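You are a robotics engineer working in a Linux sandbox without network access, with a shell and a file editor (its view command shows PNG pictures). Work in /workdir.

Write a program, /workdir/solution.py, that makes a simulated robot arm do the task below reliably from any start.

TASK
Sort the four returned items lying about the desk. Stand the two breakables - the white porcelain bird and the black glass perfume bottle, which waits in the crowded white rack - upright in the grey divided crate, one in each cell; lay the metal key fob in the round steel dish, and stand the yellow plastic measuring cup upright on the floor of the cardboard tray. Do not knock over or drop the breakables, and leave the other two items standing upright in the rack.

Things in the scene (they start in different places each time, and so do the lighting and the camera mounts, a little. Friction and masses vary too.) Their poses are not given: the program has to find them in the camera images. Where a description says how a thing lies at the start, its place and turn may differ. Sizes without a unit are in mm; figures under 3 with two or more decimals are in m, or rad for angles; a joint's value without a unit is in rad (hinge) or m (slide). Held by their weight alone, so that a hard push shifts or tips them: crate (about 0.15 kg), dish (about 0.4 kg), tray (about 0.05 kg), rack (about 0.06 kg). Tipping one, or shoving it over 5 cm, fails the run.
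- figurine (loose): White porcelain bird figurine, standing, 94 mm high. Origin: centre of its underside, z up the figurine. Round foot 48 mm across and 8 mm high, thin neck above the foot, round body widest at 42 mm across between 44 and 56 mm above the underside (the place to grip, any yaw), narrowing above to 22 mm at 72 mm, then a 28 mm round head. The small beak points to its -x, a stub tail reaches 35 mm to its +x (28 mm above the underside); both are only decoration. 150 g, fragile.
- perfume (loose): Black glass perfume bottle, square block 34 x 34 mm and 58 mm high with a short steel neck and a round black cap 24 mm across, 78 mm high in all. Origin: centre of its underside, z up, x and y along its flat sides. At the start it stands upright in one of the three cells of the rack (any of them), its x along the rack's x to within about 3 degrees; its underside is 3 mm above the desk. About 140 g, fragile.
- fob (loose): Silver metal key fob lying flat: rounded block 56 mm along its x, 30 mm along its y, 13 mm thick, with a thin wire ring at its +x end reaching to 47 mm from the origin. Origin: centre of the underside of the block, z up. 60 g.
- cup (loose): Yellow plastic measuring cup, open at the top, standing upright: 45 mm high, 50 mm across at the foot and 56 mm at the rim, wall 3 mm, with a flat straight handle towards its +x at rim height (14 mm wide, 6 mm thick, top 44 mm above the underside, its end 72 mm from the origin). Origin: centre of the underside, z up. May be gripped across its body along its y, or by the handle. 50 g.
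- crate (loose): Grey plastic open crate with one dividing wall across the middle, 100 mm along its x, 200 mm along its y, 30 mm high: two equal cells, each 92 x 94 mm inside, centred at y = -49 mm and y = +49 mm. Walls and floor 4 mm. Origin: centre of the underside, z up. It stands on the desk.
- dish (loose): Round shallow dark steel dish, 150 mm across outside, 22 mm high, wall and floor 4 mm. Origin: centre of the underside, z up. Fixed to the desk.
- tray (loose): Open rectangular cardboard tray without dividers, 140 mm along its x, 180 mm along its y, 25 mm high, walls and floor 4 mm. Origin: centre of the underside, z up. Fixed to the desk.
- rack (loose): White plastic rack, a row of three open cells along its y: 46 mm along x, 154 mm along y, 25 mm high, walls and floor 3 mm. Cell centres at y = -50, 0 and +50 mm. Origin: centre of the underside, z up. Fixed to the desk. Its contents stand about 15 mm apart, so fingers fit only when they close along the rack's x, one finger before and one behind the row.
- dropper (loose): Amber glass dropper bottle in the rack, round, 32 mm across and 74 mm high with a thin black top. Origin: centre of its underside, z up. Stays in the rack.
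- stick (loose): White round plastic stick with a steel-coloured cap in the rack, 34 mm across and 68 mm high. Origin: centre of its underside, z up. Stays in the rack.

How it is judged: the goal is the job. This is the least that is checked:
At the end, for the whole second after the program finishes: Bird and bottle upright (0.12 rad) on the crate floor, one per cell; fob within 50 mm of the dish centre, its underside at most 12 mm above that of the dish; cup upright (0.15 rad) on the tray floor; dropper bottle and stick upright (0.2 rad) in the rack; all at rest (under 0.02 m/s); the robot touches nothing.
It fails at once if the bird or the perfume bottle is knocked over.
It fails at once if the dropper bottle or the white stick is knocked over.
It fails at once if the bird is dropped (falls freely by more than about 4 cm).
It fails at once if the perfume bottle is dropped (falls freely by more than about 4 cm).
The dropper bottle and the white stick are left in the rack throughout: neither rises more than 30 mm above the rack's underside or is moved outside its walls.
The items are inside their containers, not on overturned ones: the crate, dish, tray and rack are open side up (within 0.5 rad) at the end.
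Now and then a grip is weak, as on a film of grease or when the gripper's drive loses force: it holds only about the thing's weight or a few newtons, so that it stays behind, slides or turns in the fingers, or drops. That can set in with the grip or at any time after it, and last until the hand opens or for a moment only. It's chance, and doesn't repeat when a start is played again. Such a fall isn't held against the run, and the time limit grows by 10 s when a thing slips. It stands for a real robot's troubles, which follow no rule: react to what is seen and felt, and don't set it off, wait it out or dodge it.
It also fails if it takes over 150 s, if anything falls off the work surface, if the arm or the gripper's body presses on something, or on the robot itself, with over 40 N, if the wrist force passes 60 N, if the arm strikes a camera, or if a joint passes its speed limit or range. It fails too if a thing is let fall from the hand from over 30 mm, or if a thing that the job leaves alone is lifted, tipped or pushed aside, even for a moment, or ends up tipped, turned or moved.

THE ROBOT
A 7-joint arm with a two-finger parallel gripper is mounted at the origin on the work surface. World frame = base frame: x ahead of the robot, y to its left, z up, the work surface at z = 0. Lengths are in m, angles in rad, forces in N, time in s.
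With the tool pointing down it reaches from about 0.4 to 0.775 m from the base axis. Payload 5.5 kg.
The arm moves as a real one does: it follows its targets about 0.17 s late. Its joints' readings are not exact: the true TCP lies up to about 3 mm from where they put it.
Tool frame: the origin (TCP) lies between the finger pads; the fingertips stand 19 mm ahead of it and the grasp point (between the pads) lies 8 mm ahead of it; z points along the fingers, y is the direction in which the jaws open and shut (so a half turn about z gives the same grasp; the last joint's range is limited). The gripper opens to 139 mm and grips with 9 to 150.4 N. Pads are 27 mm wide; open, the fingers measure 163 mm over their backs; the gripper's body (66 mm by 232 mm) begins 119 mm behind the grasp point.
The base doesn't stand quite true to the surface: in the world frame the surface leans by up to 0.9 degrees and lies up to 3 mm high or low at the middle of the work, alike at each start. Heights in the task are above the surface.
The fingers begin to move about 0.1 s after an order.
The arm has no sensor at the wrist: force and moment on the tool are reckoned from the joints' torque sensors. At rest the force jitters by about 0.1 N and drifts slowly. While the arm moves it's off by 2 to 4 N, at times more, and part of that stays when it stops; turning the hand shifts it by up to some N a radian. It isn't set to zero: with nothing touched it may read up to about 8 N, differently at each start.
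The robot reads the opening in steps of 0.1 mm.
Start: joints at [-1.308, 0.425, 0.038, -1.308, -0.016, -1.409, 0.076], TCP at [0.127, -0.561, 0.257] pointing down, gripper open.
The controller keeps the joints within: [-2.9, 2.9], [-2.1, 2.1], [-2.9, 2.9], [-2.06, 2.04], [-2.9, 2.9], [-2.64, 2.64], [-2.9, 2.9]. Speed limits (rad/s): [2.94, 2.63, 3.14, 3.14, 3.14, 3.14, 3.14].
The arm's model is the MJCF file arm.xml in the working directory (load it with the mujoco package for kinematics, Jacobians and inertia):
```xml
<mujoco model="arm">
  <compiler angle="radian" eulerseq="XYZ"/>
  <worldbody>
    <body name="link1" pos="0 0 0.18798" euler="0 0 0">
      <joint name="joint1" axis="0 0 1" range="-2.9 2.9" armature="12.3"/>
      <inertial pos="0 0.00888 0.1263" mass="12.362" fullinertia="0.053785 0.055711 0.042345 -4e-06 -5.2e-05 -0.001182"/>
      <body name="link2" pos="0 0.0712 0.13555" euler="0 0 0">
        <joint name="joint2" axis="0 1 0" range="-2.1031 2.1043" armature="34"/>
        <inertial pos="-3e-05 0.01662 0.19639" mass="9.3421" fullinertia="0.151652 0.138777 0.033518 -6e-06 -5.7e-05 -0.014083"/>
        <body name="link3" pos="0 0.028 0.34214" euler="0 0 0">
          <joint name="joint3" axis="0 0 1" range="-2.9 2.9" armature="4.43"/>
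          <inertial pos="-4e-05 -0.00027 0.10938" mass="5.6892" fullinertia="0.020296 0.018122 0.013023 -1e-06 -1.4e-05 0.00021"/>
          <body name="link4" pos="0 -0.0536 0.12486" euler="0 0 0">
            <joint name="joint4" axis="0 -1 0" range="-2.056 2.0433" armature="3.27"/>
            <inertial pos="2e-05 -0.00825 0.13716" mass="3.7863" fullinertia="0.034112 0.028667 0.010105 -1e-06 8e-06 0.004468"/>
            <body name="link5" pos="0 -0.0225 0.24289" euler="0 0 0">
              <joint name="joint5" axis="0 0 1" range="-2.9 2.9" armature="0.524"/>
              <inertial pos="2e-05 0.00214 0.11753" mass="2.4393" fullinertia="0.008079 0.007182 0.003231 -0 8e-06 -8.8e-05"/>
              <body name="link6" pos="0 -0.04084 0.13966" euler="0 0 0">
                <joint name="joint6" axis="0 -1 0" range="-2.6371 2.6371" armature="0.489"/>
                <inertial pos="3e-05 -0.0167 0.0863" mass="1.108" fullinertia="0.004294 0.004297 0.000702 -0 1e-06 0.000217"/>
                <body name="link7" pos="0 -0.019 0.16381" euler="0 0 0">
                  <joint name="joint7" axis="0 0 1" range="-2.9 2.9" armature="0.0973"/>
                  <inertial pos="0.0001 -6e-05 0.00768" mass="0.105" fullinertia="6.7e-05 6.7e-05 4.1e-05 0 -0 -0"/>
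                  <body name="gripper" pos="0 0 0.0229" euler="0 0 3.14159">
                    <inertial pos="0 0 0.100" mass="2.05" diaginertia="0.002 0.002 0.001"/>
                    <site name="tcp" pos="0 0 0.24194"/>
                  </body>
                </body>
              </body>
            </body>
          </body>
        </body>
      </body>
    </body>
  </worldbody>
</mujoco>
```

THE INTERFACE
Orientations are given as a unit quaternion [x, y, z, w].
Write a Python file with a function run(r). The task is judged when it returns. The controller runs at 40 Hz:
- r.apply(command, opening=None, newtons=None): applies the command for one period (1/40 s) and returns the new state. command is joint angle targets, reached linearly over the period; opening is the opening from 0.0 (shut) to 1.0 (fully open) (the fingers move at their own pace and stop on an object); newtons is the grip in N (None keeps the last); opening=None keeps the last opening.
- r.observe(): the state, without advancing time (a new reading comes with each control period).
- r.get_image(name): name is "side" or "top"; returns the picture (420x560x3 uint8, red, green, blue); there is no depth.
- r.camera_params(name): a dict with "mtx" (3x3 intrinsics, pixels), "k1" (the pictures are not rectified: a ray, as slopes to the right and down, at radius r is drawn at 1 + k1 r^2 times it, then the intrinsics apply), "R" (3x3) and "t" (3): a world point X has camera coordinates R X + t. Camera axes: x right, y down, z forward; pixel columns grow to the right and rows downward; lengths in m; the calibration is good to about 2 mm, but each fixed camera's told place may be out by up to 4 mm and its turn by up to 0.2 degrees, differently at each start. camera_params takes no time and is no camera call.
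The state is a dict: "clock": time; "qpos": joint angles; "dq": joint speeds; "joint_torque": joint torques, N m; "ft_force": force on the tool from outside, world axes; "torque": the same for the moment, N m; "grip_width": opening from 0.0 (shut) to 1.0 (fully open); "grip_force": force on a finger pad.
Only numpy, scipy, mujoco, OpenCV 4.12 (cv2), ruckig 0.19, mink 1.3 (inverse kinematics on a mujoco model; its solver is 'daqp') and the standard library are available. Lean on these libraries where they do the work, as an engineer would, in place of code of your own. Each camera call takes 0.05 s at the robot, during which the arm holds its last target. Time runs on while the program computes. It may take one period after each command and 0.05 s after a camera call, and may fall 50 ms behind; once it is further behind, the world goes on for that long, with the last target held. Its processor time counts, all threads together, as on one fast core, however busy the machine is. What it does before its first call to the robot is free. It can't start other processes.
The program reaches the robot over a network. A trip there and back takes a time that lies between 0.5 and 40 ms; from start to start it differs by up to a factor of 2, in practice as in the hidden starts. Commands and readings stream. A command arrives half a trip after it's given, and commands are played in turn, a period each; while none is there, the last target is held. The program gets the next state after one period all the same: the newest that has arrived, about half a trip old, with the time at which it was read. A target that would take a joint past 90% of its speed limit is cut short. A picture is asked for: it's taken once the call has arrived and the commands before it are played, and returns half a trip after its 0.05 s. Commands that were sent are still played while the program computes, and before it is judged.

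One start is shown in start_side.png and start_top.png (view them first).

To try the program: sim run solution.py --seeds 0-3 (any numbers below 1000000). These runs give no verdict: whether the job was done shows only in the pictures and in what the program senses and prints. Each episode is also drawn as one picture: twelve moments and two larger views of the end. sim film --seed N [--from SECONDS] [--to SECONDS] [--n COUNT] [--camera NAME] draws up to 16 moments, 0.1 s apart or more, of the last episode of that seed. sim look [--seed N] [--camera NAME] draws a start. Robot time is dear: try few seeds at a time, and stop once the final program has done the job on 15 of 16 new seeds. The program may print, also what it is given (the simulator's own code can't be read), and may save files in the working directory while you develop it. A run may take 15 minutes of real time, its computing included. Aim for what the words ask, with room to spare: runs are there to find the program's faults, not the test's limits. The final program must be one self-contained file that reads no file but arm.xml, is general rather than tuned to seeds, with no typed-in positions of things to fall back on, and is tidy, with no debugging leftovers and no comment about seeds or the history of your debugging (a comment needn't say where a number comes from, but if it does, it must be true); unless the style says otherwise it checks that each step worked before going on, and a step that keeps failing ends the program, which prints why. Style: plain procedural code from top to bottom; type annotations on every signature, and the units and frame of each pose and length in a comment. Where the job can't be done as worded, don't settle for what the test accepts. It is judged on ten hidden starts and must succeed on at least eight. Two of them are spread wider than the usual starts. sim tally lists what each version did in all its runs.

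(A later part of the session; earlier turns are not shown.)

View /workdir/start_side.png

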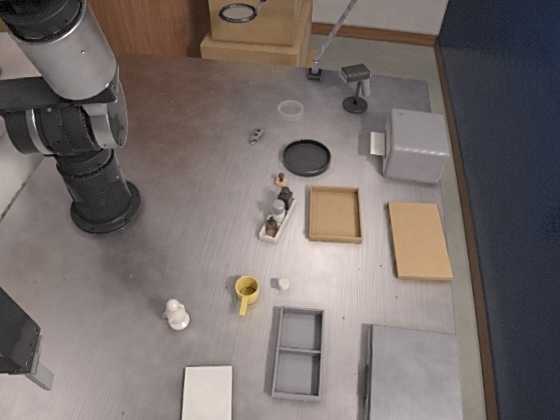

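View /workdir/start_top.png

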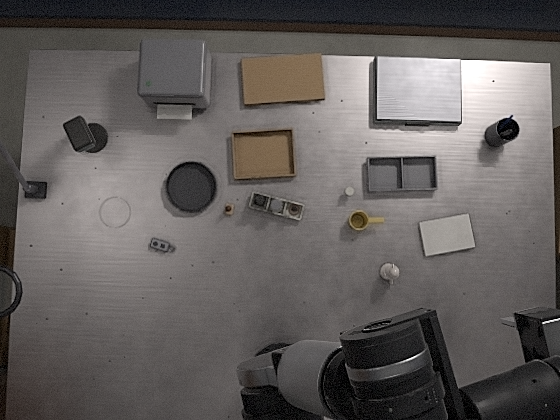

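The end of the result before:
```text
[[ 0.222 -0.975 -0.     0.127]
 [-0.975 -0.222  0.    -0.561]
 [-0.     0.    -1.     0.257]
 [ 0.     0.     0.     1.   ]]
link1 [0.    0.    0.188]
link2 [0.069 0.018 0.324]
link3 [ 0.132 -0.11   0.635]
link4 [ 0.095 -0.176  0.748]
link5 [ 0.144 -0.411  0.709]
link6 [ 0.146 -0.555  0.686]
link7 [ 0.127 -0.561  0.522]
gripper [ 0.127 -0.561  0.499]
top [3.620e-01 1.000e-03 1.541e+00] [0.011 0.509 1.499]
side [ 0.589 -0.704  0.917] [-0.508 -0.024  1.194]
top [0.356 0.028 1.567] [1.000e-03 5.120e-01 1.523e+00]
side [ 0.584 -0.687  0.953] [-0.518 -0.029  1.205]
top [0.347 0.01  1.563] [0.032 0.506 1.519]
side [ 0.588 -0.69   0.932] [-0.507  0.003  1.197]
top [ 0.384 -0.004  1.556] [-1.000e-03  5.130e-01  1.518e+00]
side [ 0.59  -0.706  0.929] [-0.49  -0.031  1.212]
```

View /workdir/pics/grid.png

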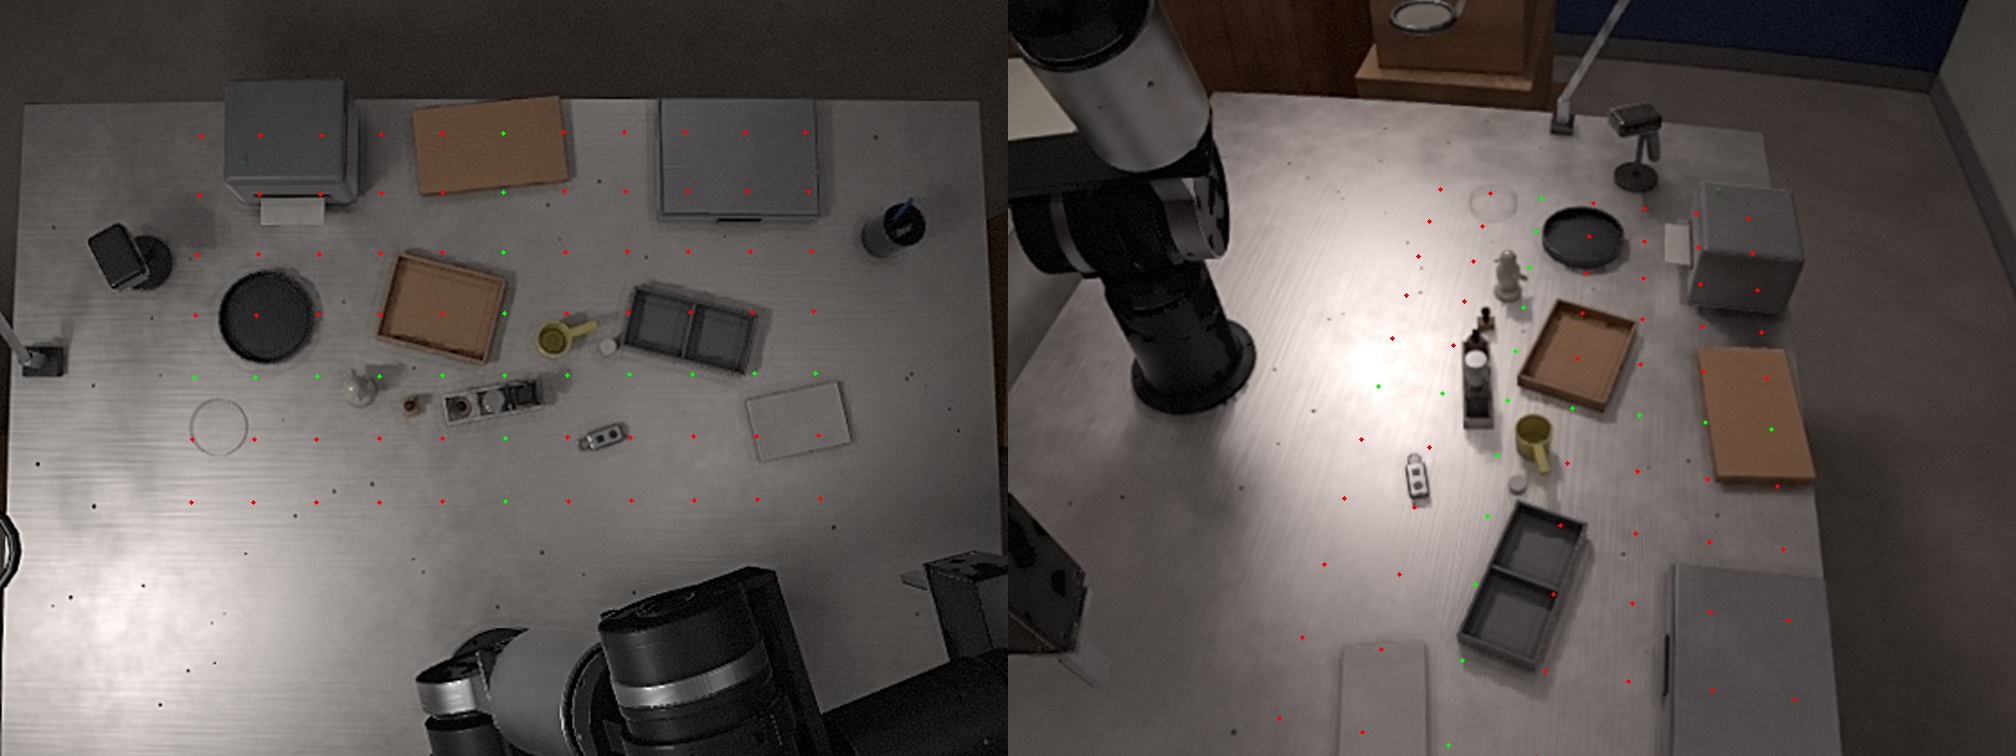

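```bash
cd /workdir; mkdir -p probe; cat > probe1.py <<'E'
import numpy as np, mujoco, mink, pickle
from scipy.spatial.transform import Rotation as Ro, Slerp
m=mujoco.MjModel.from_xml_path('arm.xml'); c=mink.Configuration(m)
task=mink.FrameTask('tcp','site',1.0,0.5); post=mink.PostureTask(m,[1e-3,1e-3,3e-2,1e-3,1e-3,1e-3,1e-3])
d2=mink.Configuration(m)
def fk(q):
    d2.update(q); T=d2.get_transform_frame_to_world('tcp','site').as_matrix(); return T[:3,3],T[:3,:3]
def ik(p,R):
    T=np.eye(4);T[:3,:3]=R;T[:3,3]=p; task.set_target(mink.SE3.from_matrix(T))
    for _ in range(3):
        q=c.q.copy(); q[2]*=0.98; post.set_target(q)
        c.integrate_inplace(mink.solve_ik(c,[task,post],1.0,'daqp',1e-9),1.0)
    return c.q.copy()
def down(a,tilt=0): return Ro.from_euler('y',-tilt).as_matrix()@Ro.from_euler('z',a).as_matrix()@np.diag([1,-1,-1.])
log=[];shots=[]
def run(r):
    s=r.observe(); c.update(s['qpos'])
    def ap(q,o=None,n=None):
        s=r.apply(q,o,n); log.append((q.copy(),s)); return s
    def go(p,R,T,o=None):
        p0,R0=fk(c.q); sl=Slerp([0,1],Ro.from_matrix([R0,R])); n=int(T*40)
        for i in range(1,n+1):
            u=i/n; u=u**3*(10-15*u+6*u*u); ap(ik(p0+(np.array(p)-p0)*u,sl(u).as_matrix()),o)
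    def hold(T,o=None):
        for i in range(int(T*40)): s=ap(c.q.copy(),o)
        return s
    def shot():
        shots.append(dict(s=r.observe(),**{k:[r.get_image(k) for _ in range(3)] for k in('top','side')}))
    shot()
    go([.4,-.35,.2],down(-.7),2); hold(.6); shot()
    for (p,a,t,o) in [([.5,-.1,.16],0,0,1),([.5,-.1,.16],-1.57,0,.5),([.55,0,.16],0,.7,1),([.55,0,.16],0,.7,.4),([.55,0,.16],0,.7,0),([.55,.3,.16],0,.7,.6),([.55,-.3,.16],0,.7,.6)]:
        go(p,down(a,t),1.8,o); s=hold(.7); shot(); print(p,(fk(s['qpos'])[0]-p).round(4),s['qpos'].round(2),s['ft_force'].round(1))
    for xy in [(.36,-.3),(.38,.15),(.40,.40),(.68,.27),(.70,-.08),(.68,-.33)]:
        R=down(np.arctan2(xy[1],xy[0]))
        go([*xy,.15],R,1.6,0); go([*xy,.037],R,1); s=hold(.4); f0=s['ft_force'].copy(); z=.037
        tr=[]
        while z>.005:
            z-=.008/40; s=ap(ik([*xy,z],R)); tr.append((fk(s['qpos'])[0][2],s['ft_force'][2]-f0[2]))
            if tr[-1][1]>8: break
        for i in range(6):
            z+=.0006; s=ap(ik([*xy,z],R)); tr.append((fk(s['qpos'])[0][2],s['ft_force'][2]-f0[2]))
        print(xy,[(round(a*1000-19,1),round(b,1)) for a,b in np.array(tr[:-14:10]+tr[-14:]).tolist()])
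        go([*xy,.15],R,1)
    pickle.dump(dict(log=log,shots=shots,top_p=r.camera_params('top'),side_p=r.camera_params('side')),open('/workdir/probe/p1.pkl','wb'))
E
sim run probe1.py --seeds 0
```

```text
seed 0: stopped at 38.60 s: the force at the wrist passed 60 N (38.6 s)
  peaks (forces smoothed over 0.04 s; joint_speed as a share of its limit): {'wrist_N': 80.16, 'joint_speed': 0.9}
  printed:
    [0.5, -0.1, 0.16] [-0.     -0.0001 -0.    ] [-0.13  0.36  0.   -1.67 -0.   -1.11 -0.13] [-5.  -1.4 -5.2]
    [0.5, -0.1, 0.16] [0. 0. 0.] [-0.13  0.36 -0.   -1.67  0.   -1.11  1.44] [ 3.6  3.  -4.8]
    [0.55, 0, 0.16] [0.0014 0.0008 0.0015] [ 0.91  0.68 -1.26 -2.06  1.62 -0.63 -1.35] [ -5.   -0.4 -10.2]
    [0.55, 0, 0.16] [0.0017 0.     0.001 ] [ 0.91  0.68 -1.26 -2.06  1.62 -0.64 -1.35] [-3.3  0.4 -8.3]
    [0.55, 0, 0.16] [ 0.0016 -0.      0.0009] [ 0.91  0.68 -1.26 -2.06  1.62 -0.64 -1.35] [-3.1 -0.3 -9.1]
    [0.55, 0.3, 0.16] [-0.     -0.0001 -0.0001] [ 1.43  0.6  -0.74 -2.06 -0.75 -0.19  1.6 ] [-2.6  1.1 -8.3]
    [0.55, -0.3, 0.16] [0.0011 0.0021 0.0002] [-0.68  0.35 -0.16 -1.91  1.04 -0.64 -1.61] [-2.9  0.6 -8.6]
    (0.36, -0.3) [(18.4, 0.2), (17.8, 0.0), (15.1, -1.1), (13.1, -1.9), (11.1, -1.8), (9.0, -1.7), (7.1, -1.3), (5.1, -1.7), (3.1, -1.3), (1.1, -1.7), (-0.1, -1.1), (-0.4, -0.8), (-0.5, -1.2), (-0.7, -1.1), (-0.9, -1.4), (-1.1, -1.6), (-1.4, -1.3), (-1.5, 9.1), (-1.6, 31.5), (-1.6, 41.1), (-1.6, 41.1), (-1.6, 41.4), (-1.6, 41.5), (-1.6, 39.2)]
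    (0.38, 0.15) [(18.5, 0.2), (18.0, 1.1), (15.1, 1.5), (13.1, 1.3), (11.1, 0.1), (9.1, 1.1), (7.1, 0.8), (5.1, 0.8), (3.1, 2.9), (2.9, 2.2), (2.7, 2.2), (2.5, 1.6), (2.3, 1.8), (2.1, 2.1), (1.9, 1.7), (1.7, 1.4), (1.5, 27.3), (1.5, 50.5), (1.5, 53.3), (1.5, 49.5), (1.5, 44.3), (1.5, 43.9), (1.5, 41.5)]
seed 0 drawn, picture: /workdir/pics/film_13_0.png
1 run
```

```bash
cd /workdir; python - <<'E'
s=open('probe1.py').read()
s=s.replace("[([.5,-.1,.16],0,0,1),([.5,-.1,.16],-1.57,0,.5),([.55,0,.16],0,.7,1),([.55,0,.16],0,.7,.4),([.55,0,.16],0,.7,0),([.55,.3,.16],0,.7,.6),([.55,-.3,.16],0,.7,.6)]","[([.5,-.2,.14],0,0,1),([.5,-.2,.14],-1.57,0,1),([.5,-.2,.14],-1.57,0,.5),([.6,-.1,.14],-1.57,0,0),([.68,-.1,.14],0,.6,1),([.68,-.1,.14],0,.6,.4),([.68,-.1,.14],0,.6,0),([.6,.2,.14],0,0,1)]")
s=s.replace("    for xy in [(.36,-.3),(.38,.15),(.40,.40),(.68,.27),(.70,-.08),(.68,-.33)]:","    save(r)\n    for xy in [(.40,.40),(.68,.27),(.70,-.08),(.68,-.33),(.36,-.3)]:")
s=s.replace("go([*xy,.037],R,1)","go([*xy,.027],R,1.2)").replace("z=.037","z=.027").replace("z-=.008/40","z-=.002/40").replace(">8:",">5:").replace("z+=.0006","z+=.0004")
s=s.replace("    pickle.dump(","    save(r)\ndef save(r):\n    pickle.dump(").replace("tr[:-14:10]+tr[-14:]","tr[:-14:40]+tr[-10:]")
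open('probe1.py','w').write(s)
E
sim run probe1.py --seeds 0
cat > v2.py <<'E'
import pickle,cv2,numpy as np
from probe1 import fk
d=pickle.load(open('probe/p1.pkl','rb'))
o=[]
for k in ('side','top'):
  p=d[k+'_p']
  for sh in d['shots']:
    P,R=fk(sh['s']['qpos'])
    def pr(x):
        X=p['R']@x+p['t']; s=X[:2]/X[2]; s*=1+p['k1']*s@s; return s*p['mtx'][0,0]+p['mtx'][:2,2]
    u=pr(P-R[:,2]*.03); im=cv2.getRectSubPix(np.mean(sh[k],0).astype(np.uint8)[...,::-1].copy(),(128,128),tuple(u.round()))
    im=cv2.resize((255*(im/255)**.7).astype(np.uint8),None,fx=3,fy=3,interpolation=cv2.INTER_CUBIC)
    w=sh['s']['grip_width']*.139/2
    for a in(-1,1):
        for b in(-1,1):
            v=(pr(P+R@[a*.0135,b*w,.019])-u.round()+64)*3; cv2.circle(im,tuple(v.astype(int)),1,(0,0,255),-1)
    o.append(im)
cv2.imwrite('pics/g.png',np.vstack([np.hstack(o[i*5:i*5+5]) for i in range(4)]))
E
python v2.py
```

View /workdir/pics/g.png

```text
seed 0: stopped at 28.39 s: the force at the wrist passed 60 N (28.39 s, 0.05 s of it while the program computed)
  peaks (forces smoothed over 0.04 s; joint_speed as a share of its limit): {'wrist_N': 65.07, 'joint_speed': 0.71}
  printed:
    [0.5, -0.2, 0.14] [-0. -0. -0.] [-0.31  0.44  0.   -1.61 -0.   -1.09 -0.31] [-5.2 -1.4 -5.2]
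    [0.5, -0.2, 0.14] [ 0. -0.  0.] [-0.31  0.44 -0.   -1.61  0.   -1.09  1.26] [ 3.5  2.8 -4.6]
    [0.5, -0.2, 0.14] [ 0. -0.  0.] [-0.31  0.44 -0.   -1.61  0.   -1.09  1.26] [ 3.3  2.6 -4.4]
    [0.6, -0.1, 0.14] [0.     0.0001 0.    ] [-0.1   0.57  0.   -1.39  0.   -1.18  1.47] [ 1.7  3.4 -5.1]
    [0.68, -0.1, 0.14] [-0.0001  0.0001  0.    ] [-0.15  0.37  0.   -1.91  0.31 -0.28 -0.43] [-3.5 -0.1 -9.1]
    [0.68, -0.1, 0.14] [ 0.0001 -0.      0.    ] [-0.15  0.37  0.   -1.91  0.31 -0.28 -0.43] [-3.  -0.9 -8.7]
    [0.68, -0.1, 0.14] [ 0.0001 -0.      0.    ] [-0.15  0.37  0.   -1.91  0.31 -0.27 -0.43] [-2.9 -0.6 -8.7]
    [0.6, 0.2, 0.14] [ 0.     -0.0001  0.0001] [ 0.38  0.62  0.   -1.3  -0.   -1.21  0.38] [-4.5 -0.4 -5.8]
seed 0 drawn, picture: /workdir/pics/film_14_0.png
1 run
```

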